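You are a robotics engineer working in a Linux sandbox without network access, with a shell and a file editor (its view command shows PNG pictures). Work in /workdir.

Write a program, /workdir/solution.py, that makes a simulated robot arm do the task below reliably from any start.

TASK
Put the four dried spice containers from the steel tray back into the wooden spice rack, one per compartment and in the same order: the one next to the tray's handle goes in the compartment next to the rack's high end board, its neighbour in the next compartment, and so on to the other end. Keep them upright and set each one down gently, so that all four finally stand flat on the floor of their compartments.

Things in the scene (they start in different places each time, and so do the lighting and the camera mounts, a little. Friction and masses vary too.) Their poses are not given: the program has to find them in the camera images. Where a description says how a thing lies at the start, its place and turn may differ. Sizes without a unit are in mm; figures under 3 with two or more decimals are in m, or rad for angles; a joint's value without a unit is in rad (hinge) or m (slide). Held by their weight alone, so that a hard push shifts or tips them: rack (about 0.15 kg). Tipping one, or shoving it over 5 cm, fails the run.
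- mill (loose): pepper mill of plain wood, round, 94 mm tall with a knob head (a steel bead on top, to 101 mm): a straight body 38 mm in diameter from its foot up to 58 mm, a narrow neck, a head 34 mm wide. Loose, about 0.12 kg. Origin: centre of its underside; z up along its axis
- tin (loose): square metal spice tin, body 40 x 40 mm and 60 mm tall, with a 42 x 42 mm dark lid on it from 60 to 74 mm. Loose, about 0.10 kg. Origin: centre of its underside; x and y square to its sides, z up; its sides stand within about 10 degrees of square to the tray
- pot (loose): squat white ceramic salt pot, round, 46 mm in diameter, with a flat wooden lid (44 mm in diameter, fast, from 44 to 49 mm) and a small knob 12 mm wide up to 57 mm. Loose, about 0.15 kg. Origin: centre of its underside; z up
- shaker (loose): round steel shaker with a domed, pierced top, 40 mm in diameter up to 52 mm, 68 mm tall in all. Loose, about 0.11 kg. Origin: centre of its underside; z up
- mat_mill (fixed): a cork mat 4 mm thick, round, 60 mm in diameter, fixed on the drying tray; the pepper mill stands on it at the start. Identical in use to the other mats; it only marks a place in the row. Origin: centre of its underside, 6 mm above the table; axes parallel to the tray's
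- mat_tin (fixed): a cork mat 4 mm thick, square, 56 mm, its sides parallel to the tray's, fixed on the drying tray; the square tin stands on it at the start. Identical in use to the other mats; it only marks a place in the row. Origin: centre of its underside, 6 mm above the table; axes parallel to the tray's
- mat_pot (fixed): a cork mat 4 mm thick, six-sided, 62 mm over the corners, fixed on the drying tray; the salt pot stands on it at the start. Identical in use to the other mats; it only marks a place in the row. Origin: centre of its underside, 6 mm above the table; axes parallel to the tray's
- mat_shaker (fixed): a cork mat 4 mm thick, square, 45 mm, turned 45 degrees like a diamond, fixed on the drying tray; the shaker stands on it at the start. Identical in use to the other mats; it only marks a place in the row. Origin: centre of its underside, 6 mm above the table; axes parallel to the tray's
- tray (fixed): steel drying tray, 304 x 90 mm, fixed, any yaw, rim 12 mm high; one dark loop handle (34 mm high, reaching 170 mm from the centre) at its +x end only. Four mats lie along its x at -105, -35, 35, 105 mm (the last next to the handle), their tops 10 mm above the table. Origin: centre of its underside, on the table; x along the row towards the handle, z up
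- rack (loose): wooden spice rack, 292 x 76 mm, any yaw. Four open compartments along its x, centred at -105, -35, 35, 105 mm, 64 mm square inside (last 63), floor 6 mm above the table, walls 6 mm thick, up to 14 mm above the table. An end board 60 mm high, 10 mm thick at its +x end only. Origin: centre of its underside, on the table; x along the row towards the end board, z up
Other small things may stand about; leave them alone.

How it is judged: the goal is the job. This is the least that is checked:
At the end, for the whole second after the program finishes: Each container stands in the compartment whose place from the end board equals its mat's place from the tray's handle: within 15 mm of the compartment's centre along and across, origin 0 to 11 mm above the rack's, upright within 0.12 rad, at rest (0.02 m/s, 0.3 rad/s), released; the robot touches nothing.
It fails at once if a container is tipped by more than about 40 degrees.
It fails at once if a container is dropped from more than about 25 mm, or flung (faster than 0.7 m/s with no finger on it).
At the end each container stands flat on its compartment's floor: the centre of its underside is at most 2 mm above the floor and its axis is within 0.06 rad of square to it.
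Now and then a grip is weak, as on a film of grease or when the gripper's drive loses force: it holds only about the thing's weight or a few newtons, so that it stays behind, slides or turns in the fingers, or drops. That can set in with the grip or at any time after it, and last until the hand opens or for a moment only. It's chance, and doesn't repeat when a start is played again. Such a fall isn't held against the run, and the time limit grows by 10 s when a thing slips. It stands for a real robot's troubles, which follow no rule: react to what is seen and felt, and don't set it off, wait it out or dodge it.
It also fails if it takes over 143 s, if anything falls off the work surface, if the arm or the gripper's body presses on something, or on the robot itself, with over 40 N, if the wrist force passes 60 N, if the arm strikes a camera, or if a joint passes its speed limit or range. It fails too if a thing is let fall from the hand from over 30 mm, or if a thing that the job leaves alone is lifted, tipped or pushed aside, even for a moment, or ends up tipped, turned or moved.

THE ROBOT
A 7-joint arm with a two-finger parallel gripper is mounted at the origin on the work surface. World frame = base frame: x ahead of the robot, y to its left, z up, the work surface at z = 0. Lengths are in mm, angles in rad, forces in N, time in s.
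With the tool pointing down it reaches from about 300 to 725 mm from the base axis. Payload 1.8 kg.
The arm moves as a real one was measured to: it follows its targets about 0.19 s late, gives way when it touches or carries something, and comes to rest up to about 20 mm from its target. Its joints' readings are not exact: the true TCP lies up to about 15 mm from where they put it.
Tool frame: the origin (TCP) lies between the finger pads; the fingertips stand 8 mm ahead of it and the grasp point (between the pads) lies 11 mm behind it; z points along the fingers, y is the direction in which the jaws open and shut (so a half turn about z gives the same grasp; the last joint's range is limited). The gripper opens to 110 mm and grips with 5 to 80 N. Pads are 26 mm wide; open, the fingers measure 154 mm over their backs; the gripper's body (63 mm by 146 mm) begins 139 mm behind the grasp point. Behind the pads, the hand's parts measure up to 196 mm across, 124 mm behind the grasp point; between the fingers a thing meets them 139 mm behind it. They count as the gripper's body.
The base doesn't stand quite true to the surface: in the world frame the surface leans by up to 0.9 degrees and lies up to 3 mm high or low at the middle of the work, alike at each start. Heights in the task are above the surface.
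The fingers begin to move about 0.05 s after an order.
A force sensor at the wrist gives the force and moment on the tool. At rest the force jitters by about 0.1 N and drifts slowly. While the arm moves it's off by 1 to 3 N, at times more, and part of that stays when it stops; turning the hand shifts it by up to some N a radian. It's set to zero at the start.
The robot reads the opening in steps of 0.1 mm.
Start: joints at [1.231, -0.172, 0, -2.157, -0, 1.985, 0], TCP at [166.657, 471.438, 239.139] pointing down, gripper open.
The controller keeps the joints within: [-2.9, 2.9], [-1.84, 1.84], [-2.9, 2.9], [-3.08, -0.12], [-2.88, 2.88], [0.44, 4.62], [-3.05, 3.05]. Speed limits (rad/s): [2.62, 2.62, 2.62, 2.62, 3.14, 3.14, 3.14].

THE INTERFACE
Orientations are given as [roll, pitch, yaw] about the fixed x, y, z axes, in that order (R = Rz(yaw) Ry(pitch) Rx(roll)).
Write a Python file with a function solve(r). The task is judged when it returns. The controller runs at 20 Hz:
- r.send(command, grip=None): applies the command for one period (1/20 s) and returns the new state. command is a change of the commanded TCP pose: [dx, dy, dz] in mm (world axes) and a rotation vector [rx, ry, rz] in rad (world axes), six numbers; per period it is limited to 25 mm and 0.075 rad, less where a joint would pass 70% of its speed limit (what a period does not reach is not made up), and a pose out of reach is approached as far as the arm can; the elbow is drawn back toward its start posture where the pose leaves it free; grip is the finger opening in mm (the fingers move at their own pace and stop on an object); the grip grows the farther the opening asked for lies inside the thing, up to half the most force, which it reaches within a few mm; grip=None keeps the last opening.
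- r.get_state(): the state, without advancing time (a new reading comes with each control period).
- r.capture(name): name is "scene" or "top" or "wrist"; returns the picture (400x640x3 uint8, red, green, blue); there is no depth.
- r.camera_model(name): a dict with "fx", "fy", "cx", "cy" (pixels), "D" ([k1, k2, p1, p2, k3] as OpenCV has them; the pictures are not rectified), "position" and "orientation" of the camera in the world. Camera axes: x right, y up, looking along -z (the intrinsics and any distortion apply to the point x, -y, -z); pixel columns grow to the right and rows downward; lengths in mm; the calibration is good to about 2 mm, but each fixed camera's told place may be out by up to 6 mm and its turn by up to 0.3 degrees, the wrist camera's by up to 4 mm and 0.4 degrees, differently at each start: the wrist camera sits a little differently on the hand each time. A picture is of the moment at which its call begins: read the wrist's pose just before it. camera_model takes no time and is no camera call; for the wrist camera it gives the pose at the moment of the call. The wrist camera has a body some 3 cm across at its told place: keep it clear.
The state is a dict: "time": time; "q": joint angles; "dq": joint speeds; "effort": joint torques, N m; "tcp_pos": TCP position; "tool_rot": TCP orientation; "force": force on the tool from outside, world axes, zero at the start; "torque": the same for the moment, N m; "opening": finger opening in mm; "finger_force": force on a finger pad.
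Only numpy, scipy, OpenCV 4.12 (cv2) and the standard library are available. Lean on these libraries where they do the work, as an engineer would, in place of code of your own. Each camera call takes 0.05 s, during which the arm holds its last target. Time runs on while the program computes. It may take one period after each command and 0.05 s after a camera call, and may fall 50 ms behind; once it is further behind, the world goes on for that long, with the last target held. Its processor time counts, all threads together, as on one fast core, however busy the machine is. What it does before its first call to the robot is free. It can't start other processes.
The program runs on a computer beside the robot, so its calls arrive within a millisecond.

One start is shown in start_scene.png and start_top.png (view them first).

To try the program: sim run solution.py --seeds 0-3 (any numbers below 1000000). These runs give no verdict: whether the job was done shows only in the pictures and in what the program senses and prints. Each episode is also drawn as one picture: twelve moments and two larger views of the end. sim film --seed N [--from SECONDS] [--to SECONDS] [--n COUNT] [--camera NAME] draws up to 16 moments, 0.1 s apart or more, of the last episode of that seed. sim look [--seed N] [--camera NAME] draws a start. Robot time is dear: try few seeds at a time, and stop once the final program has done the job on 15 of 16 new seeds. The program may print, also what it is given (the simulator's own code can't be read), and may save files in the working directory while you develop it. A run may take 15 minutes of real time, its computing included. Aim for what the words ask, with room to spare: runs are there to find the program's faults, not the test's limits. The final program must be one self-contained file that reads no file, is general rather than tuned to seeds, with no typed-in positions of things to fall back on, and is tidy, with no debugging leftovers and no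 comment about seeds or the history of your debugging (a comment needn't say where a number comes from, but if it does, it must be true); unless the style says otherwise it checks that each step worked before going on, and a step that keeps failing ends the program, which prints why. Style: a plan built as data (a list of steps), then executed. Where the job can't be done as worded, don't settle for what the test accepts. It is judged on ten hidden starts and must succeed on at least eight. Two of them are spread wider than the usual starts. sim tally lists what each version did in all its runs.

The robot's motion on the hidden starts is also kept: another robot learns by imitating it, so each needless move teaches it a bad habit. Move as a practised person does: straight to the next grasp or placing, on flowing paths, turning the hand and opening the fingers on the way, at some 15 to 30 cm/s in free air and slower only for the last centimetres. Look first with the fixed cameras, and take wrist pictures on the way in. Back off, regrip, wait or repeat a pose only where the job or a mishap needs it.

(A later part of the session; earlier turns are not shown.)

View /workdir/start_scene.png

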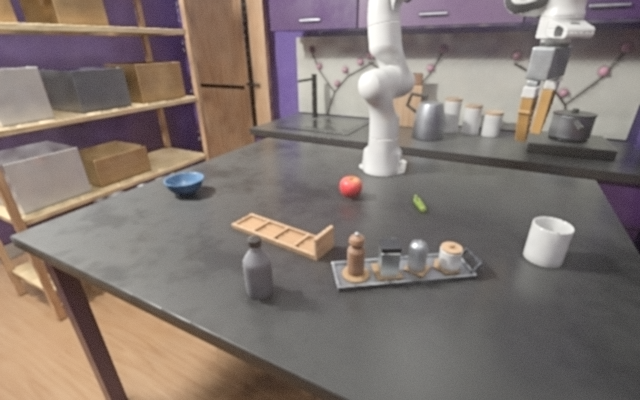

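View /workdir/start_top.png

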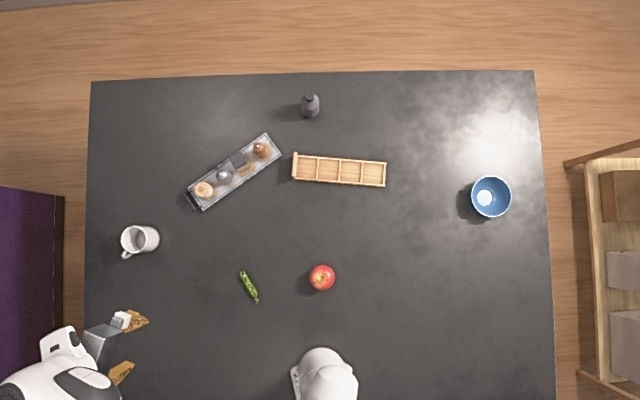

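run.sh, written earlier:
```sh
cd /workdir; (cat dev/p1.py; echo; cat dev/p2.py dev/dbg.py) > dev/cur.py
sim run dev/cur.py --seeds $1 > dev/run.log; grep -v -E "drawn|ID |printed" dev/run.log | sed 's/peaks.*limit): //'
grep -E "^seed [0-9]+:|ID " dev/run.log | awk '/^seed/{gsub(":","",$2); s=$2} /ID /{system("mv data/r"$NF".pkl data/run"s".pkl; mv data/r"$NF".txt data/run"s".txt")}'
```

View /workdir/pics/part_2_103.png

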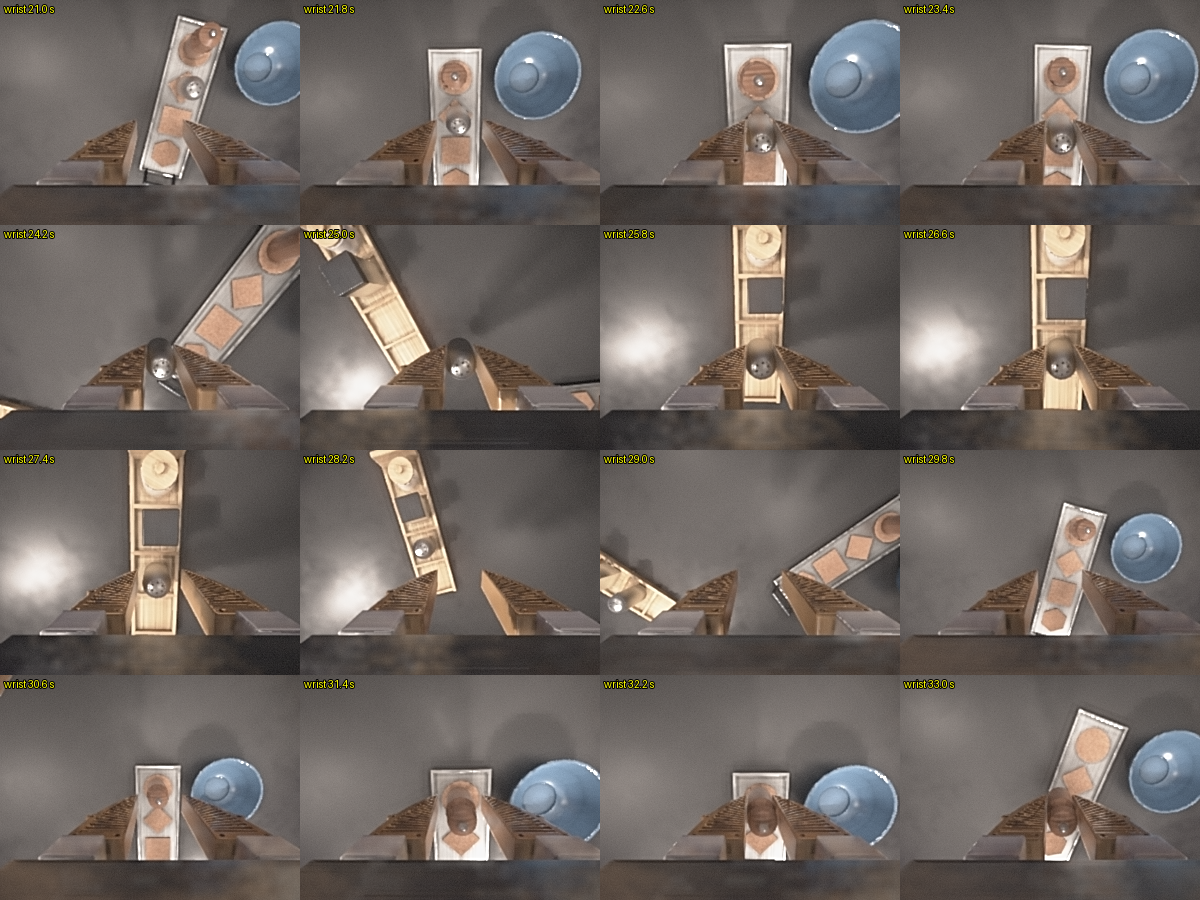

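```bash
cd /workdir; sim run solution.py --seeds 108-115 | grep -v -E "drawn|printed" | sed 's/peaks.*limit): //'; python3 dev/ends.py 108 109 110 111; cp pics/a.png pics/b.png; python3 dev/ends.py 112 113 114 115
```

View /workdir/pics/b.png

View /workdir/pics/a.png

```text
seed 108: ran (34.27 s, 0.57 s of it while the program computed)
  {'wrist_N': 7.76, 'joint_speed': 0.28}
    all four containers stand in the rack
seed 109: ran (34.54 s, 0.49 s of it while the program computed)
  {'wrist_N': 9.64, 'joint_speed': 0.21}
    all four containers stand in the rack
seed 110: ran (31.47 s, 0.57 s of it while the program computed)
  {'wrist_N': 6.35, 'joint_speed': 0.32}
    all four containers stand in the rack
seed 111: ran (41.87 s, 0.62 s of it while the program computed)
  {'wrist_N': 27.83, 'joint_speed': 0.53}
    the pot stands on the edge of its compartment
    all four containers stand in the rack
seed 112: ran (36.13 s, 0.53 s of it while the program computed)
  {'wrist_N': 6.01, 'joint_speed': 0.48}
    all four containers stand in the rack
seed 113: ran (32.31 s, 0.51 s of it while the program computed)
  {'wrist_N': 6.32, 'joint_speed': 0.32}
    all four containers stand in the rack
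seed 114: ran (33.98 s, 0.62 s of it while the program computed)
  {'wrist_N': 7.96, 'joint_speed': 0.48}
    all four containers stand in the rack
seed 115: ran (32.0 s, 0.55 s of it while the program computed)
  {'wrist_N': 6.91, 'joint_speed': 0.51}
    all four containers stand in the rack
8 run
```

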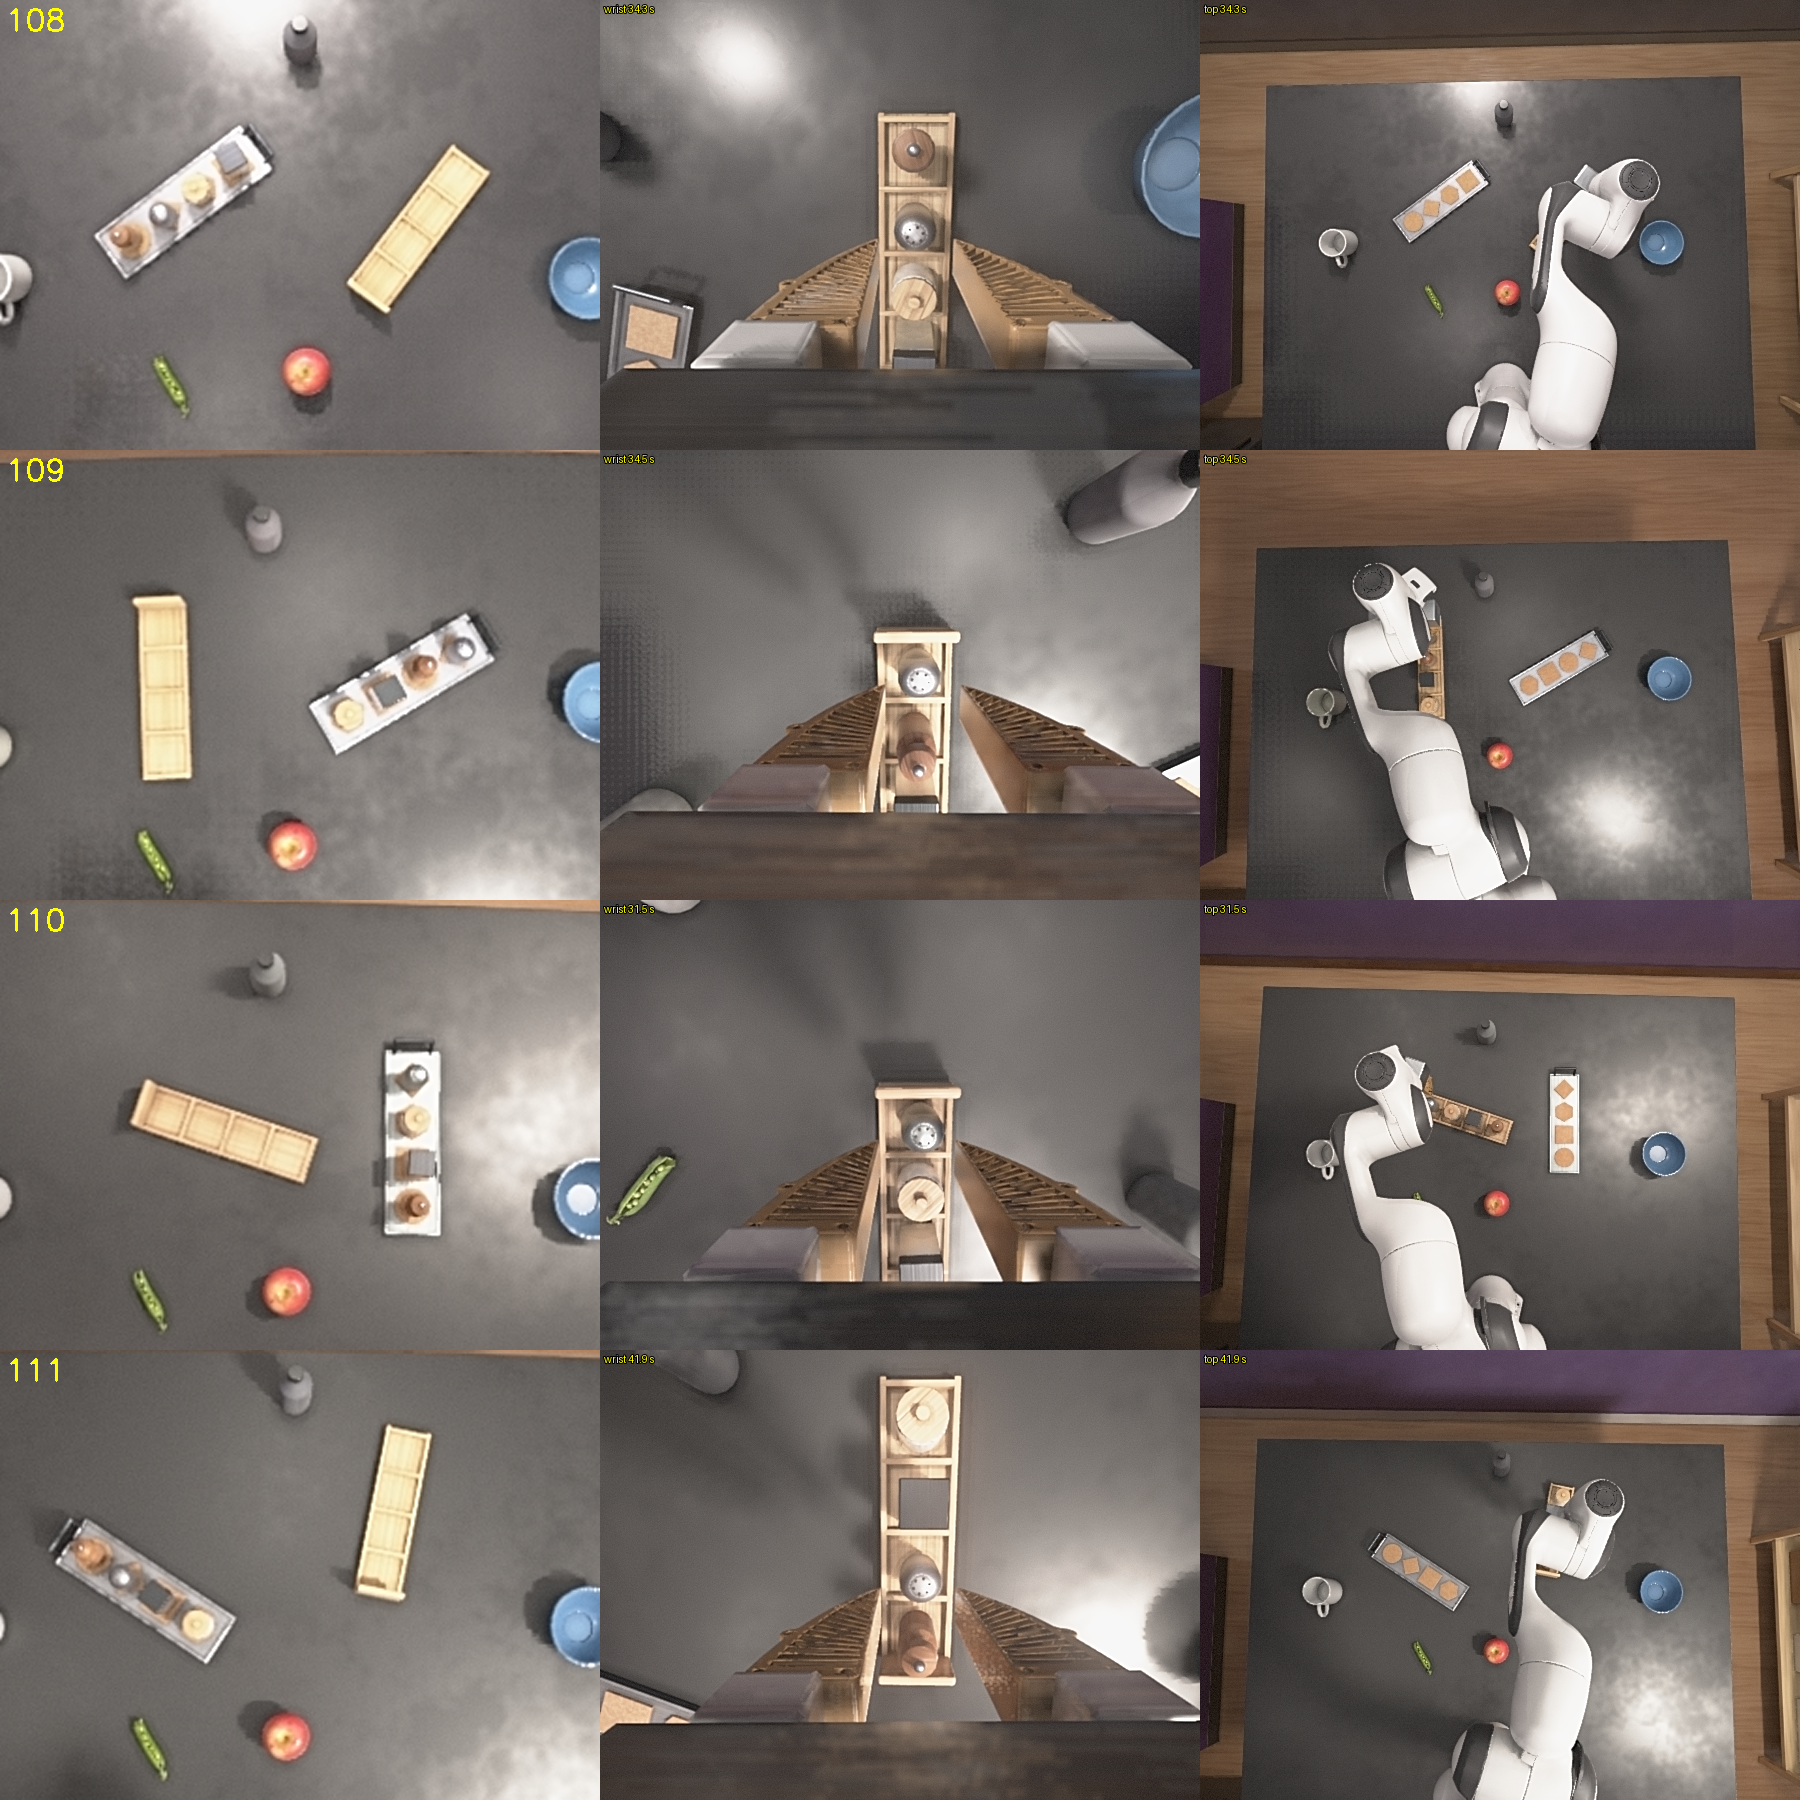

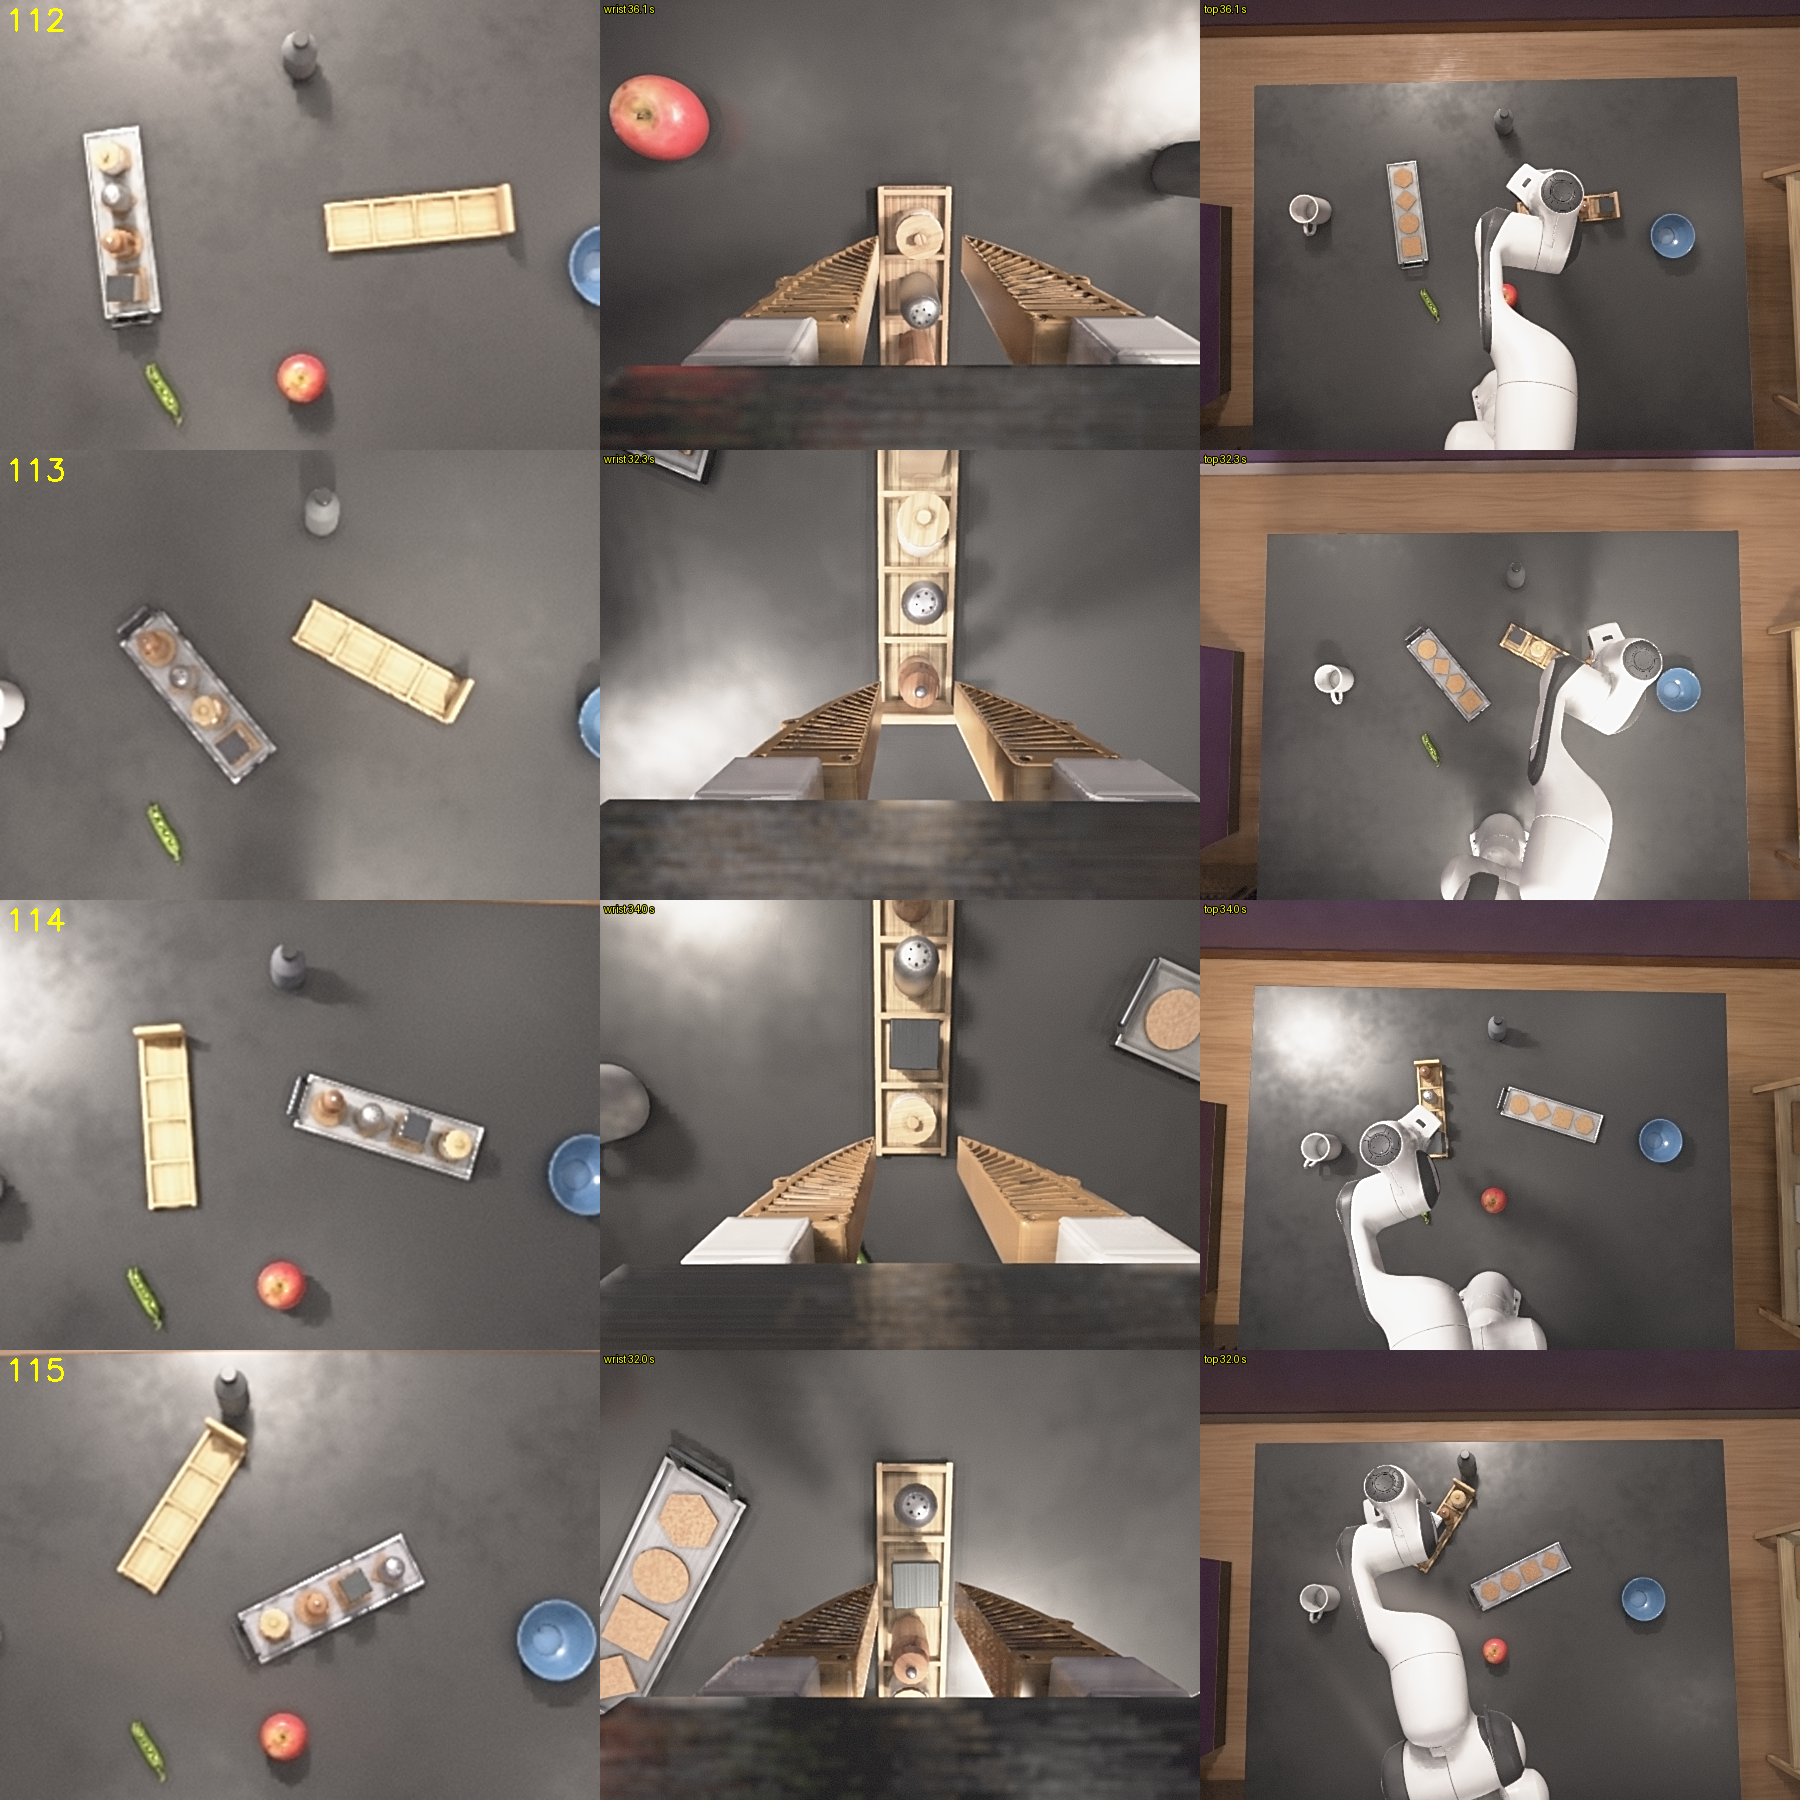

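```bash
cd /workdir; bash dev/run.sh 111; grep -n -B32 -A26 MISHAP data/run111.txt | cut -c1-150; python3 dev/sum.py 111
```

```text
seed 111: ran (41.78 s, 0.53 s of it while the program computed)
  {'wrist_N': 27.79, 'joint_speed': 0.53}
    the pot stands on the edge of its compartment
    all four containers stand in the rack
1 run
32-    down 8.22 10.72 0.66 [6.3 -2.1]
33-    down 8.28 10.20 0.60 [6.2 -2.3]
34-    down 8.32 9.46 0.44 [5.9 -2.3]
35-    down 8.38 8.43 0.13 [5.5 -2.0]
36-    down 8.43 7.24 0.56 [5.0 -1.6]
37-    down 8.47 5.93 -0.07 [4.3 -1.0]
38-    down 8.53 4.63 -0.07 [3.6 -0.32]
39-    down 8.57 3.43 -0.37 [3.0 0.26]
40-    down 8.62 2.37 -0.19 [2.4 0.82]
41-    down 8.68 1.41 6.22 [1.8 1.4]
42-  touched 8.68 1.41 [1.8 1.4]
43-arch 8.82 top 143.51 gate 97.39 cross 0.72 1.76 fall 1.96 1.15
44-  fix 9.47 0.83 [0.47 -0.51 -0.47] -0.00 [-0.01 0.01] z 4.04
45-  item mill 0.58 [-0.57 -0.47 7.3] -3.14
46-  fix 10.93 0.80 [-2.9 -4.0 -2.7] 0.00 [-0.01 0.00] z 5.77
47-  fix 11.28 0.80 [1.0 2.6 -0.25] 0.00 [-0.01 0.00] z 5.52
48-  item pot 0.71 [-3.6 -1.9 10.0] 0.00
49-  fix 11.62 0.80 [-0.81 2.2 0.31] 0.00 [-0.01 -0.00] z 5.84
50-  item pot 0.71 [-3.6 -2.0 10.0] 0.00
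51-  fix 11.82 0.78 [-0.73 1.0 0.06] 0.00 [-0.01 -0.00] z 5.90
52-  item pot 0.72 [-3.6 -2.0 10.0] -0.00
53-  at grasp 11.97 [0.61 -0.35 2.5 0.01 0.01 0.02]
54-  gripped 12.32 43.14 39.83 [1.5 -0.84 -3.1 0.01 0.01 0.02]
55-  hold 0.74 0.26 23.88 [0.80 0.56 23.9]
56-arch 12.32 top 77.97 gate 58.33 cross 0.35 2.41 fall 2.35 0.60
57-  held pot 12.97 0.74 0.72 4.00 
58-  held pot 14.62 0.59 0.58 4.00 
59-  fix 14.62 0.62 [0.73 -3.7 -0.37] -0.01 [-0.01 0.02] z 3.67
60-  touched 15.03 3.81 [-44.8 21.1]
61-arch 15.18 top 121.58 gate 112.32 cross 0.23 2.57 fall 2.61 0.98
62-  fix 15.53 0.71 [-1.8 -1.1 -0.22] -0.01 [-0.01 0.02] z 3.45
63-  item pot 0.51 [45.2 -8.0 5.3] -3.09
64:MISHAP 15.53 the pot stands on the edge of its compartment
65-arch 15.53 top 97.66 gate 86.68 cross 0.24 0.45 fall 0.50 0.87
66-  fix 15.62 0.73 [-0.13 -0.11 -0.20] 0.00 [-0.01 0.02] z 3.25
67-  fix 16.68 0.80 [1.3 -0.08 -0.05] 0.01 [-0.01 0.02] z 3.20
68-  item pot 0.52 [43.1 -8.7 5.3] -3.09
69-  fix 17.27 0.79 [-0.96 0.88 -0.47] 0.00 [-0.01 0.02] z 2.73
70-  item pot 0.47 [39.4 -10.3 5.2] -3.09
71-  fix 17.48 0.79 [-0.15 0.41 -0.13] 0.00 [-0.01 0.02] z 2.60
72-  item pot 0.44 [40.5 -10.3 5.3] -3.09
73-  at grasp 18.38 [-6.9 -0.31 -0.07 0.01 0.01 0.01]
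74-  gripped 18.73 43.14 39.93 [-6.5 -0.02 -0.32 0.01 0.01 0.00]
75-  hold 0.45 6.80 26.66 [6.2 1.3 26.7]
76-arch 18.73 top 71.85 gate 58.77 cross 0.35 0.42 fall 0.53 0.54
77-  held pot 18.82 0.43 0.42 16.00 
78-  fix 18.82 0.81 [0.06 0.88 0.13] -0.00 [-0.02 0.02] z 2.74
79-  held pot 19.43 0.40 0.42 14.00 
80-  held pot 19.52 0.40 0.45 19.00 
81-  fix 19.52 0.71 [0.42 -1.9 -0.35] -0.00 [-0.02 0.02] z 2.38
82-    down 19.77 30.69 0.36 [-6.0 1.2]
83-  held pot 19.88 0.41 0.41 15.00 
84-  fix 19.88 0.78 [-0.07 0.18 0.16] -0.00 [-0.02 0.02] z 2.54
85-    down 19.88 15.81 -1.27 [-7.2 -1.1]
86-    down 19.93 9.59 -1.70 [-8.3 -1.6]
87-    down 19.98 5.01 -2.91 [-9.1 -1.7]
88-  held pot 20.07 0.43 0.40 4.00 
89-  fix 20.07 0.77 [-0.55 0.64 0.05] 0.00 [-0.02 0.02] z 2.59
90-    down 20.07 1.77 -2.17 [-8.0 -2.2]
== seed 111
  hold 0.59 0.71 31.02 [1.0 -0.02 31.0] | wall [5.0 -1.6] | touched 8.68 1.41 [1.8 1.4] | item mill 0.58 [-0.57 -0.47 7.3] -3.14
  hold 0.74 0.26 23.88 [0.80 0.56 23.9] | wall [5.0 -1.6] | touched 15.03 3.81 [-44.8 21.1] | item pot 0.51 [45.2 -8.0 5.3] -3.09
MISHAP 15.53 the pot stands on the edge of its compartment
  hold 0.45 6.80 26.66 [6.2 1.3 26.7] | wall [-2.4 -0.37] | touched 20.88 -2.18 [-5.1 0.77] | item pot 0.61 [5.9 -2.1 4.0] -3.09
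  hold 0.68 3.86 26.07 [3.1 -0.34 26.1] | wall [-8.3 0.85] | touched 29.98 -0.23 [-8.5 -0.21] | item tin 0.73 [8.1 1.5 5.4] 3.13
  hold 0.71 3.14 25.53 [3.3 1.0 25.5] | wall [-8.8 1.4] | touched 38.98 -0.15 [-8.5 -0.45] | item shaker 0.74 [7.8 1.1 7.0] -2.35
  min {'fix': 0.6, 'item': 0.44, 'hold': 0.45}
```

```bash
cd /workdir; cat > /tmp/t.py <<'EOF'
import pickle,numpy as np,sys
np.set_printoptions(precision=2,suppress=True,linewidth=220)
L,_=pickle.load(open(f'data/run{sys.argv[1]}.pkl','rb')); n=int(sys.argv[4])
for a in [a for k,a in L if k=='tick' and float(sys.argv[2])<a[0]['time']<float(sys.argv[3])][::n]:
    print('%.2f'%a[0]['time'],a[1][[0,1,2,5]].round(1),(a[2]-a[1])[:3].round(0),a[3][:3].round(0),np.array(a[0]['q']),np.array(a[0]['force']).round(0),round(a[0]['finger_force']))
EOF
python3 /tmp/t.py 111 12.3 16.5 1; python3 /tmp/t.py 111 16.5 42 12
```

```text
12.38 [479.7 129.7  42.9   1. ] [ 1. -0. -4.] [-4.  1. -1.] [ 0.14  0.11  0.12 -2.39 -0.01  2.49 -0.74] [ 0. -0.  0.] 40
12.43 [479.7 129.7  45.4   1. ] [ 1. -0. -7.] [-4.  1. -1.] [ 0.14  0.11  0.11 -2.39 -0.01  2.49 -0.74] [ 0. -0.  0.] 40
12.47 [479.7 129.7  49.1   1. ] [  1.  -0. -10.] [-4.  1. -2.] [ 0.15  0.11  0.11 -2.39 -0.01  2.49 -0.74] [ 0. -0.  0.] 40
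12.53 [479.7 129.7  53.6   1. ] [  1.  -0. -15.] [-4.  1. -3.] [ 0.15  0.11  0.11 -2.39 -0.01  2.49 -0.74] [ 0. -0. -2.] 40
12.57 [479.7 129.7  58.6   1. ] [  1.  -0. -19.] [-3.  1. -4.] [ 0.15  0.11  0.11 -2.39 -0.01  2.49 -0.73] [ 0. -1. -2.] 40
12.62 [479.7 129.7  63.7   1. ] [  2.   0. -24.] [-3.  1. -5.] [ 0.15  0.11  0.11 -2.39 -0.01  2.49 -0.73] [ 0.  0. -3.] 40
12.68 [479.7 129.7  68.5   1. ] [  3.   1. -27.] [-2.  1. -6.] [ 0.15  0.11  0.11 -2.39 -0.01  2.49 -0.73] [ 0.  0. -2.] 40
12.72 [480.  129.3  72.7   1. ] [  4.   2. -28.] [-1.  2. -8.] [ 0.15  0.1   0.11 -2.39 -0.01  2.49 -0.73] [ 1.  0. -3.] 40
12.78 [481.1 128.   75.9   1. ] [  3.   3. -27.] [ 1.  2. -9.] [ 0.16  0.09  0.11 -2.39 -0.01  2.48 -0.73] [ 0. -1. -3.] 40
12.82 [482.9 125.9  77.7   1. ] [  1.   5. -24.] [  1.   2. -11.] [ 0.16  0.08  0.1  -2.39 -0.01  2.47 -0.73] [-0. -1. -2.] 40
12.88 [485.3 123.   78.    1. ] [ -1.   7. -19.] [  2.   2. -12.] [ 0.16  0.07  0.1  -2.39 -0.01  2.46 -0.73] [-0. -1. -2.] 40
12.93 [490.2 117.2  78.    0.9] [ -6.  11. -13.] [  3.   2. -12.] [ 0.16  0.05  0.1  -2.39 -0.01  2.45 -0.72] [ 0. -1. -1.] 40
13.03 [496.3 110.   78.    0.9] [-11.  14.  -2.] [  4.   1. -12.] [ 0.16  0.03  0.09 -2.39 -0.01  2.43 -0.72] [-1. -0. -1.] 40
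13.07 [501.1 104.3  78.    0.9] [-14.  17.   1.] [  4.   1. -11.] [ 0.16  0.02  0.09 -2.38 -0.01  2.42 -0.71] [-1.  0. -1.] 40
13.12 [506.3  98.   78.    0.9] [-18.  20.   4.] [  4.   1. -11.] [ 0.16  0.02  0.08 -2.38 -0.01  2.42 -0.71] [-0.  0. -1.] 40
13.18 [512.1  91.2  78.    0.9] [-21.  23.   6.] [  3.   1. -10.] [ 0.16  0.02  0.07 -2.38 -0.01  2.41 -0.7 ] [ 0.  1. -0.] 40
13.22 [518.3  83.9  78.    0.8] [-25.  25.   7.] [ 3.  1. -9.] [ 0.16  0.02  0.06 -2.37 -0.01  2.41 -0.69] [ 0.  0. -1.] 40
13.28 [524.8  76.1  78.    0.8] [-28.  28.   8.] [ 1.  1. -8.] [ 0.16  0.02  0.05 -2.37 -0.01  2.41 -0.69] [ 0. -0. -0.] 40
13.32 [531.8  67.8  78.    0.8] [-31.  30.   8.] [ 0.  1. -7.] [ 0.15  0.03  0.04 -2.36 -0.01  2.41 -0.68] [ 0. -0. -0.] 40
13.38 [539.1  59.1  78.    0.7] [-33.  32.   9.] [-1.  1. -6.] [ 0.15  0.03  0.03 -2.35 -0.01  2.41 -0.67] [-2.  1. -0.] 40
13.43 [546.8  50.1  78.    0.7] [-34.  33.   9.] [-2.  1. -4.] [ 0.14  0.05  0.02 -2.33 -0.01  2.4  -0.66] [-0. -0. -1.] 40
13.47 [554.7  40.7  78.    0.7] [-35.  34.   9.] [-3.  1. -3.] [ 0.13  0.06  0.01 -2.31 -0.01  2.4  -0.65] [-1. -0. -0.] 40
13.53 [562.8  31.   78.    0.7] [-36.  35.   8.] [-4.  0. -2.] [ 0.13  0.08  0.   -2.29 -0.01  2.4  -0.64] [-2.  1. -2.] 40
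13.57 [571.2  21.   78.    0.6] [-35.  35.   7.] [-5. -0. -1.] [ 0.12  0.1  -0.01 -2.27 -0.01  2.39 -0.63] [ 1.  0. -0.] 40
13.62 [579.8  10.9  78.    0.6] [-35.  36.   6.] [-5. -1. -1.] [ 0.11  0.12 -0.02 -2.24 -0.01  2.39 -0.62] [-0.  0. -2.] 40
13.68 [588.5   0.5  78.    0.6] [-35.  36.   5.] [-6. -1. -0.] [ 0.1   0.15 -0.03 -2.21 -0.01  2.38 -0.61] [-1. -1.  0.] 40
13.72 [597.4 -10.   78.    0.5] [-35.  36.   3.] [-6. -2.  0.] [ 0.09  0.17 -0.04 -2.18 -0.01  2.38 -0.6 ] [ 1.  0. -2.] 40
13.78 [606.3 -20.7  78.    0.5] [-35.  37.   2.] [-7. -2.  0.] [ 0.08  0.2  -0.05 -2.15 -0.    2.37 -0.58] [-0. -0. -4.] 40
13.82 [615.4 -31.4  78.    0.4] [-35.  38.   1.] [-7. -3. -0.] [ 0.07  0.22 -0.05 -2.12  0.    2.36 -0.57] [ 0. -0. -3.] 40
13.88 [624.4 -42.1  78.    0.4] [-35.  38.  -0.] [-8. -3. -0.] [ 0.06  0.25 -0.06 -2.08  0.01  2.35 -0.55] [-1. -1. -2.] 40
13.93 [633.5 -52.9  78.    0.4] [-35.  39.  -1.] [-8. -3. -0.] [ 0.05  0.27 -0.07 -2.04  0.01  2.34 -0.54] [-0. -1. -1.] 40
13.97 [642.5 -63.6  78.    0.3] [-35.  40.  -1.] [-9. -3. -1.] [ 0.04  0.3  -0.08 -2.01  0.02  2.33 -0.52] [-1. -1. -1.] 40
14.03 [651.5 -74.2  78.    0.3] [-35.  41.  -2.] [-9. -3. -1.] [ 0.03  0.33 -0.09 -1.97  0.02  2.31 -0.5 ] [-1. -1. -2.] 40
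14.07 [660.4 -84.8  78.    0.3] [-35.  41.  -1.] [-9. -2. -1.] [ 0.02  0.35 -0.09 -1.93  0.03  2.3  -0.49] [-1. -0. -2.] 40
14.12 [669.1 -95.2  78.    0.2] [-34.  41.  -1.] [-9. -2. -1.] [ 0.01  0.38 -0.1  -1.88  0.03  2.28 -0.47] [-2.  0. -0.] 40
14.18 [ 677.7 -105.4   78.     0.2] [-34.  40.  -1.] [-10.  -2.  -1.] [-0.    0.41 -0.11 -1.84  0.04  2.27 -0.45] [-1.  1. -1.] 40
14.22 [ 686.1 -115.4   78.     0.2] [-33.  39.  -0.] [-10.  -2.  -1.] [-0.01  0.44 -0.11 -1.79  0.05  2.25 -0.43] [-1. -0. -0.] 40
14.28 [ 694.3 -125.1   78.     0.1] [-33.  38.   0.] [-10.  -2.  -1.] [-0.02  0.46 -0.12 -1.75  0.05  2.23 -0.41] [-1. -2. -2.] 40
14.32 [ 702.3 -134.5   78.     0.1] [-32.  37.   1.] [-11.  -2.  -0.] [-0.03  0.49 -0.12 -1.7   0.06  2.21 -0.39] [-1. -2. -1.] 40
14.38 [ 710.  -143.6   78.     0.1] [-31.  36.   1.] [-11.  -2.  -0.] [-0.05  0.52 -0.13 -1.65  0.06  2.19 -0.38] [-1. -1. -3.] 40
14.43 [ 717.3 -152.4   78.     0. ] [-31.  35.   1.] [-12.  -2.  -0.] [-0.06  0.56 -0.13 -1.6   0.07  2.17 -0.36] [ 0. -2. -1.] 40
14.47 [ 724.3 -160.7   78.     0. ] [-29.  33.   1.] [-12.  -2.   0.] [-0.07  0.59 -0.13 -1.54  0.07  2.14 -0.34] [-1.  0. -3.] 40
14.53 [ 731.  -168.6   78.    -0. ] [-28.  32.   1.] [-13.  -1.   0.] [-0.08  0.62 -0.13 -1.49  0.08  2.12 -0.32] [-1. -2. -2.] 40
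14.57 [ 740.2 -179.5   78.    -0.1] [-30.  34.   1.] [-13.  -1.   0.] [-0.09  0.66 -0.13 -1.43  0.08  2.1  -0.3 ] [ 0. -2. -2.] 40
14.68 [ 748.6 -190.7   78.    -0.1] [-24.  28.  -0.] [-14.  -0.  -0.] [-0.12  0.73 -0.14 -1.31  0.09  2.04 -0.26] [-1. -2. -1.] 40
14.72 [ 753.6 -197.4   77.4   -0.1] [-22.  28.  -0.] [-15.   0.  -0.] [-0.13  0.76 -0.14 -1.25  0.09  2.02 -0.24] [-1. -0. -2.] 40
14.78 [ 758.  -203.2   75.9   -0.1] [-21.  27.   0.] [-15.   1.  -1.] [-0.14  0.8  -0.14 -1.19  0.1   1.99 -0.23] [-0. -1. -2.] 40
14.82 [ 761.8 -208.1   73.7   -0.1] [-21.  26.   1.] [-17.   2.  -2.] [-0.15  0.83 -0.14 -1.13  0.1   1.96 -0.21] [ 2. -1.  1.] 40
14.88 [ 765.  -212.2   71.    -0.2] [-24.  25.  -1.] [-20.   4.  -4.] [-0.16  0.87 -0.14 -1.08  0.11  1.92 -0.2 ] [ 2. -0.  0.] 40
14.93 [ 767.6 -215.4   67.9   -0.2] [-29.  24.  -5.] [-25.   6.  -7.] [-0.17  0.91 -0.14 -1.02  0.11  1.88 -0.18] [ 0. -1.  2.] 40
14.97 [ 769.5 -217.8   64.7   -0.2] [-37.  22. -14.] [-28.   8. -14.] [-0.18  0.96 -0.14 -0.96  0.11  1.84 -0.17] [ 2. -1.  0.] 40
15.03 [ 770.7 -219.3   61.4   -0.2] [-44.  20. -23.] [-29.  10. -18.] [-0.19  1.   -0.14 -0.91  0.11  1.8  -0.16] [-6.  3. 41.] 40
15.07 [ 770.7 -219.3   39.8   -0.2] [-43.  20.  -1.] [-29.  14. -20.] [-0.2   1.04 -0.13 -0.85  0.11  1.76 -0.15] [-1.  0.  0.] 40
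15.12 [ 770.7 -219.3   39.8   -0.2] [-36.  18.   0.] [-30.  18. -22.] [-0.21  1.07 -0.13 -0.79  0.11  1.75 -0.14] [-1.  2. -2.] 0
15.18 [ 770.7 -219.3   39.8   -0.2] [-25.  13.   4.] [-30.  19. -23.] [-0.21  1.09 -0.13 -0.73  0.12  1.75 -0.14] [-1. -1. -1.] 0
15.22 [ 770.7 -219.3   40.5   -0.2] [-14.   8.   9.] [-30.  20. -21.] [-0.21  1.12 -0.14 -0.68  0.13  1.75 -0.14] [-0. -2. -1.] 0
15.28 [ 770.7 -219.3   42.7   -0.2] [-6.  3. 14.] [-30.  20. -17.] [-0.22  1.13 -0.15 -0.64  0.13  1.74 -0.14] [-0. -2. -1.] 0
15.32 [ 770.7 -219.3   46.1   -0.2] [-1. -1. 17.] [-30.  20. -11.] [-0.22  1.14 -0.16 -0.61  0.14  1.74 -0.14] [ 0. -1.  1.] 0
15.38 [ 770.7 -219.3   50.5   -0.2] [ 2. -3. 17.] [-30.  20.  -5.] [-0.22  1.14 -0.16 -0.6   0.14  1.74 -0.14] [-0. -1.  2.] 0
15.43 [ 770.6 -219.2   55.9   -0.2] [ 3. -3. 14.] [-30.  20.  -0.] [-0.22  1.14 -0.16 -0.59  0.14  1.74 -0.14] [-0. -1.  2.] 0
15.47 [ 769.7 -217.7   65.    -0.2] [ 4. -5.  6.] [-30.  20.   3.] [-0.22  1.14 -0.16 -0.59  0.14  1.74 -0.13] [-0. -1.  1.] 0
15.57 [ 769.7 -217.7   67.    -0.2] [ 4. -4.  4.] [-28.  20.   7.] [-0.22  1.14 -0.16 -0.6   0.14  1.74 -0.13] [-1. -1.  1.] 0
15.68 [ 769.7 -217.7   72.1   -0.2] [ 4. -3. -3.] [-27.  19.   7.] [-0.22  1.14 -0.16 -0.6   0.14  1.75 -0.13] [-0. -1.  0.] 0
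15.72 [ 769.7 -217.7   76.5   -0.2] [ 4. -4. -8.] [-26.  18.   6.] [-0.22  1.14 -0.16 -0.61  0.14  1.75 -0.13] [-0. -1.  0.] 0
15.78 [ 769.7 -217.7   81.3   -0.2] [  4.  -4. -14.] [-25.  18.   6.] [-0.22  1.13 -0.16 -0.63  0.14  1.76 -0.13] [-0. -1. -1.] 0
15.82 [ 767.7 -217.2   86.1   -0.2] [  6.  -4. -19.] [-24.  17.   5.] [-0.22  1.12 -0.16 -0.64  0.14  1.77 -0.13] [-0. -1. -1.] 0
15.88 [ 763.4 -216.    90.6   -0.2] [ 10.  -4. -22.] [-24.  17.   4.] [-0.22  1.11 -0.16 -0.65  0.14  1.77 -0.13] [-1. -0. -1.] 0
15.93 [ 757.4 -214.3   94.2   -0.2] [ 15.  -5. -23.] [-23.  16.   3.] [-0.21  1.1  -0.16 -0.67  0.14  1.77 -0.13] [-0. -0. -1.] 0
15.97 [ 750.5 -212.4   96.7   -0.2] [ 22.  -6. -21.] [-22.  16.   3.] [-0.21  1.08 -0.15 -0.69  0.14  1.78 -0.13] [ 0. -0.  0.] 0
16.02 [ 743.4 -210.5   97.7   -0.2] [ 29.  -8. -17.] [-20.  16.   2.] [-0.21  1.05 -0.15 -0.73  0.14  1.8  -0.13] [ 1.  0. -1.] 0
16.07 [ 736.8 -208.7   97.1   -0.2] [ 35.  -9. -10.] [-17.  15.   2.] [-0.21  1.02 -0.15 -0.77  0.13  1.82 -0.13] [-1.  0. -2.] 0
16.12 [ 731.4 -207.2   95.5   -0.2] [ 40. -11.  -1.] [-12.  14.   4.] [-0.2   0.98 -0.15 -0.82  0.13  1.84 -0.13] [-2. -0. -2.] 0
16.18 [ 727.9 -206.2   92.9   -0.2] [ 45. -12.  12.] [-6. 12.  7.] [-0.2   0.94 -0.15 -0.87  0.13  1.87 -0.13] [ 0. -1.  0.] 0
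16.23 [ 727.  -206.    89.5   -0.2] [ 48. -12.  28.] [ 3. 10. 12.] [-0.2   0.9  -0.15 -0.92  0.12  1.9  -0.13] [ 0. -0.  1.] 0
16.27 [ 727.  -206.    87.5   -0.2] [ 49. -11.  44.] [12.  8. 17.] [-0.19  0.86 -0.15 -0.98  0.12  1.93 -0.13] [-0. -2.  2.] 0
16.32 [ 727.  -206.    86.1   -0.2] [ 49. -10.  57.] [21.  6. 20.] [-0.19  0.81 -0.14 -1.03  0.11  1.96 -0.13] [ 0. -1.  2.] 0
16.38 [ 727.  -206.    85.    -0.2] [49. -9. 69.] [26.  5. 22.] [-0.18  0.77 -0.14 -1.09  0.11  1.99 -0.13] [ 0. -1.  4.] 0
16.43 [ 727.  -206.    84.1   -0.2] [46. -8. 77.] [28.  3. 23.] [-0.18  0.73 -0.14 -1.14  0.11  2.02 -0.13] [ 1. -1.  3.] 0
16.48 [ 727.  -206.    83.1   -0.2] [41. -6. 80.] [29.  2. 24.] [-0.18  0.69 -0.14 -1.2   0.1   2.05 -0.13] [ 1. -1.  6.] 0
16.52 [ 727.  -206.    82.2   -0.2] [30. -3. 76.] [29.  2. 24.] [-0.18  0.66 -0.13 -1.27  0.1   2.07 -0.13] [2. 0. 9.] 0
17.18 [ 730.4 -205.4   56.4   -0.2] [-3.  3. 15.] [-30.  30.  11.] [-0.2   0.77 -0.11 -1.25  0.09  2.03 -0.13] [ 1. -0.  3.] 0
17.88 [ 732.1 -202.9   35.8   -0.2] [-8.  0.  4.] [-30.  27.  10.] [-0.22  0.84 -0.08 -1.21  0.07  2.03 -0.13] [-1. -1.  0.] 0
18.48 [ 732.1 -202.8   35.8   -0.2] [-7. -0. -0.] [-30.  27.  12.] [-0.23  0.84 -0.07 -1.21  0.06  2.04 -0.12] [-1. -1.  0.] 0
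19.18 [ 736.7 -204.9   70.1   -0.2] [ -6.   1. -28.] [-30.  25.   5.] [-0.24  0.84 -0.06 -1.2   0.05  2.04 -0.11] [-0. -0. -2.] 40
19.93 [ 764.6 -219.3   47.6   -0.2] [-8. -2. -1.] [-30.  28.   6.] [-0.26  1.02 -0.05 -0.87  0.04  1.88 -0.11] [-0. -1. -3.] 40
20.57 [ 764.  -218.8   34.9   -0.2] [-2. -0. 10.] [-30.  25.   5.] [-0.26  1.04 -0.04 -0.84  0.04  1.88 -0.1 ] [-0. -1. -1.] 40
21.18 [ 764.  -218.7   42.5   -0.2] [-5. -0. -7.] [-30.  26.  13.] [-0.26  1.04 -0.04 -0.85  0.03  1.89 -0.1 ] [-0. -1.  0.] 0
21.82 [ 748.4 -192.7  118.3   -0.1] [ 21. -22. -18.] [-19.  22.   4.] [-0.26  0.96 -0.02 -0.84  0.02  1.84 -0.1 ] [-0. -1. -0.] 0
22.43 [681.2 -80.6 121.6   0.2] [ 25. -37.  -0.] [-11.  24.   7.] [-0.21  0.59  0.05 -1.41 -0.01  2.   -0.24] [-1.  1. -2.] 0
23.02 [595.6  62.  121.6   0.6] [ 22. -42.   1.] [-20.  30.   7.] [-0.12  0.3   0.15 -1.87 -0.03  2.15 -0.45] [1. 1. 2.] 0
23.68 [528.2 172.9 121.6   1. ] [ 11. -22.   0.] [-28.  29.   7.] [ 0.03  0.14  0.24 -2.1  -0.03  2.22 -0.6 ] [-0. -0.  0.] 0
24.38 [521.9 192.2  72.5   0.9] [-6.  0. 29.] [-30.  23.  12.] [ 0.12  0.13  0.24 -2.17 -0.03  2.29 -0.57] [-1. -0.  1.] 0
25.02 [521.1 195.   45.4   0.9] [-5. -1. -4.] [-30.  24.  11.] [ 0.17  0.24  0.18 -2.2  -0.05  2.42 -0.51] [ 0. -0.  1.] 0
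25.68 [521.1 195.2  48.8   0.9] [-4. -1. -6.] [-30.  23.   4.] [ 0.21  0.24  0.15 -2.2  -0.05  2.42 -0.51] [ 0. -0. -0.] 40
26.32 [534.7 164.2  81.4   0.8] [-7. 21.  4.] [-25.  22.   2.] [ 0.23  0.16  0.12 -2.18 -0.04  2.36 -0.51] [-0.  0. -0.] 40
26.93 [589.7  38.6  81.4   0.5] [-26.  44.   4.] [-30.  18.   9.] [ 0.16  0.18 -0.01 -2.15 -0.02  2.36 -0.44] [-1.  1. -0.] 40
27.52 [ 655.2 -110.8   81.4    0.1] [-26.  45.  -0.] [-30.  18.  10.] [ 0.02  0.36 -0.12 -1.9   0.04  2.28 -0.32] [-1. -1.  1.] 40
28.18 [ 699.7 -203.8   68.9   -0.2] [-16.  14.  10.] [-30.  22.  10.] [-0.13  0.6  -0.16 -1.53  0.09  2.14 -0.17] [-2. -3. -1.] 40
28.93 [ 698.2 -206.3   46.7   -0.2] [-6.  1.  2.] [-30.  24.   8.] [-0.17  0.7  -0.14 -1.44  0.09  2.13 -0.14] [ 0. -1. -0.] 40
29.52 [ 698.2 -206.2   40.2   -0.2] [-8.  1.  4.] [-30.  28.   9.] [-0.2   0.7  -0.11 -1.44  0.09  2.13 -0.14] [-0. -1. -0.] 40
30.12 [ 698.2 -206.2   36.8   -0.2] [-8. -0. -2.] [-30.  28.  14.] [-0.23  0.72 -0.08 -1.44  0.07  2.14 -0.14] [-0. -1. -0.] 0
30.73 [ 698.  -205.7   98.8   -0.2] [  5.  -3. -35.] [-26.  24.   4.] [-0.24  0.7  -0.07 -1.4   0.05  2.11 -0.14] [-1.  0. -1.] 0
31.38 [ 671.8 -121.5  116.3    0. ] [  8. -36.   1.] [-21.  24.   6.] [-0.22  0.54 -0.01 -1.51  0.02  2.04 -0.17] [-1. -2.  1.] 0
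31.98 [624.6  29.7 116.3   0.4] [ 15. -49.   1.] [-22.  30.   6.] [-0.12  0.37  0.09 -1.78 -0.02  2.13 -0.31] [-1. -1.  0.] 0
32.58 [578.4 178.1 116.3   0.8] [ 10. -40.   0.] [-29.  30.   7.] [ 0.04  0.27  0.2  -1.93 -0.04  2.18 -0.44] [0. 1. 1.] 0
33.27 [555.5 250.9 104.3   1. ] [-3. -7. 13.] [-30.  25.   9.] [ 0.19  0.27  0.24 -1.94 -0.06  2.19 -0.53] [-1.  0.  0.] 0
33.98 [554.8 253.2  44.6   1. ] [-5. -1.  4.] [-30.  23.  12.] [ 0.24  0.36  0.19 -1.99 -0.08  2.33 -0.53] [ 0.  0. -1.] 0
34.58 [554.2 253.7  44.8   1. ] [-4. -1. -3.] [-30.  22.   8.] [ 0.28  0.38  0.16 -1.99 -0.08  2.35 -0.52] [-0. -1. -0.] 40
35.27 [557.4 234.8  80.8   0.9] [ 2. 17. -4.] [-25.  23.  -0.] [ 0.31  0.32  0.12 -1.98 -0.06  2.31 -0.51] [-1. -1. -1.] 40
35.88 [577.8 113.9  80.8   0.6] [-11.  44.  -0.] [-24.  20.   2.] [ 0.27  0.26  0.01 -2.04 -0.03  2.3  -0.45] [ 1. -1. -2.] 40
36.48 [605.3 -49.1  80.8   0.2] [-16.  51.   3.] [-30.  16.   5.] [ 0.12  0.26 -0.12 -2.04  0.02  2.3  -0.33] [ 0. -1. -0.] 40
37.12 [ 629.7 -176.    77.8   -0.1] [-14.  24.   1.] [-30.  20.   8.] [-0.05  0.37 -0.2  -1.89  0.08  2.28 -0.21] [-1. -2. -1.] 40
37.88 [ 629.7 -190.3   46.4   -0.2] [-11.   1.   1.] [-30.  24.   7.] [-0.13  0.48 -0.18 -1.8   0.09  2.27 -0.16] [-1. -0. -1.] 40
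38.48 [ 629.5 -190.2   42.7   -0.2] [-9.  1.  2.] [-30.  27.   9.] [-0.16  0.49 -0.15 -1.8   0.09  2.27 -0.16] [-1. -1. -1.] 40
39.08 [ 629.5 -190.2   35.6   -0.2] [-7. -1. -1.] [-30.  28.  11.] [-0.2   0.5  -0.11 -1.8   0.08  2.3  -0.16] [-1. -1.  0.] 0
39.67 [ 629.5 -190.2   91.3   -0.2] [  4.  -3. -37.] [-27.  25.   4.] [-0.21  0.49 -0.09 -1.78  0.06  2.28 -0.16] [ 0. -1. -0.] 0
40.33 [ 629.5 -190.2  140.    -0.2] [-2.  1.  3.] [-24.  24.   6.] [-0.22  0.35 -0.08 -1.75  0.04  2.12 -0.15] [-1. -1.  1.] 0
```

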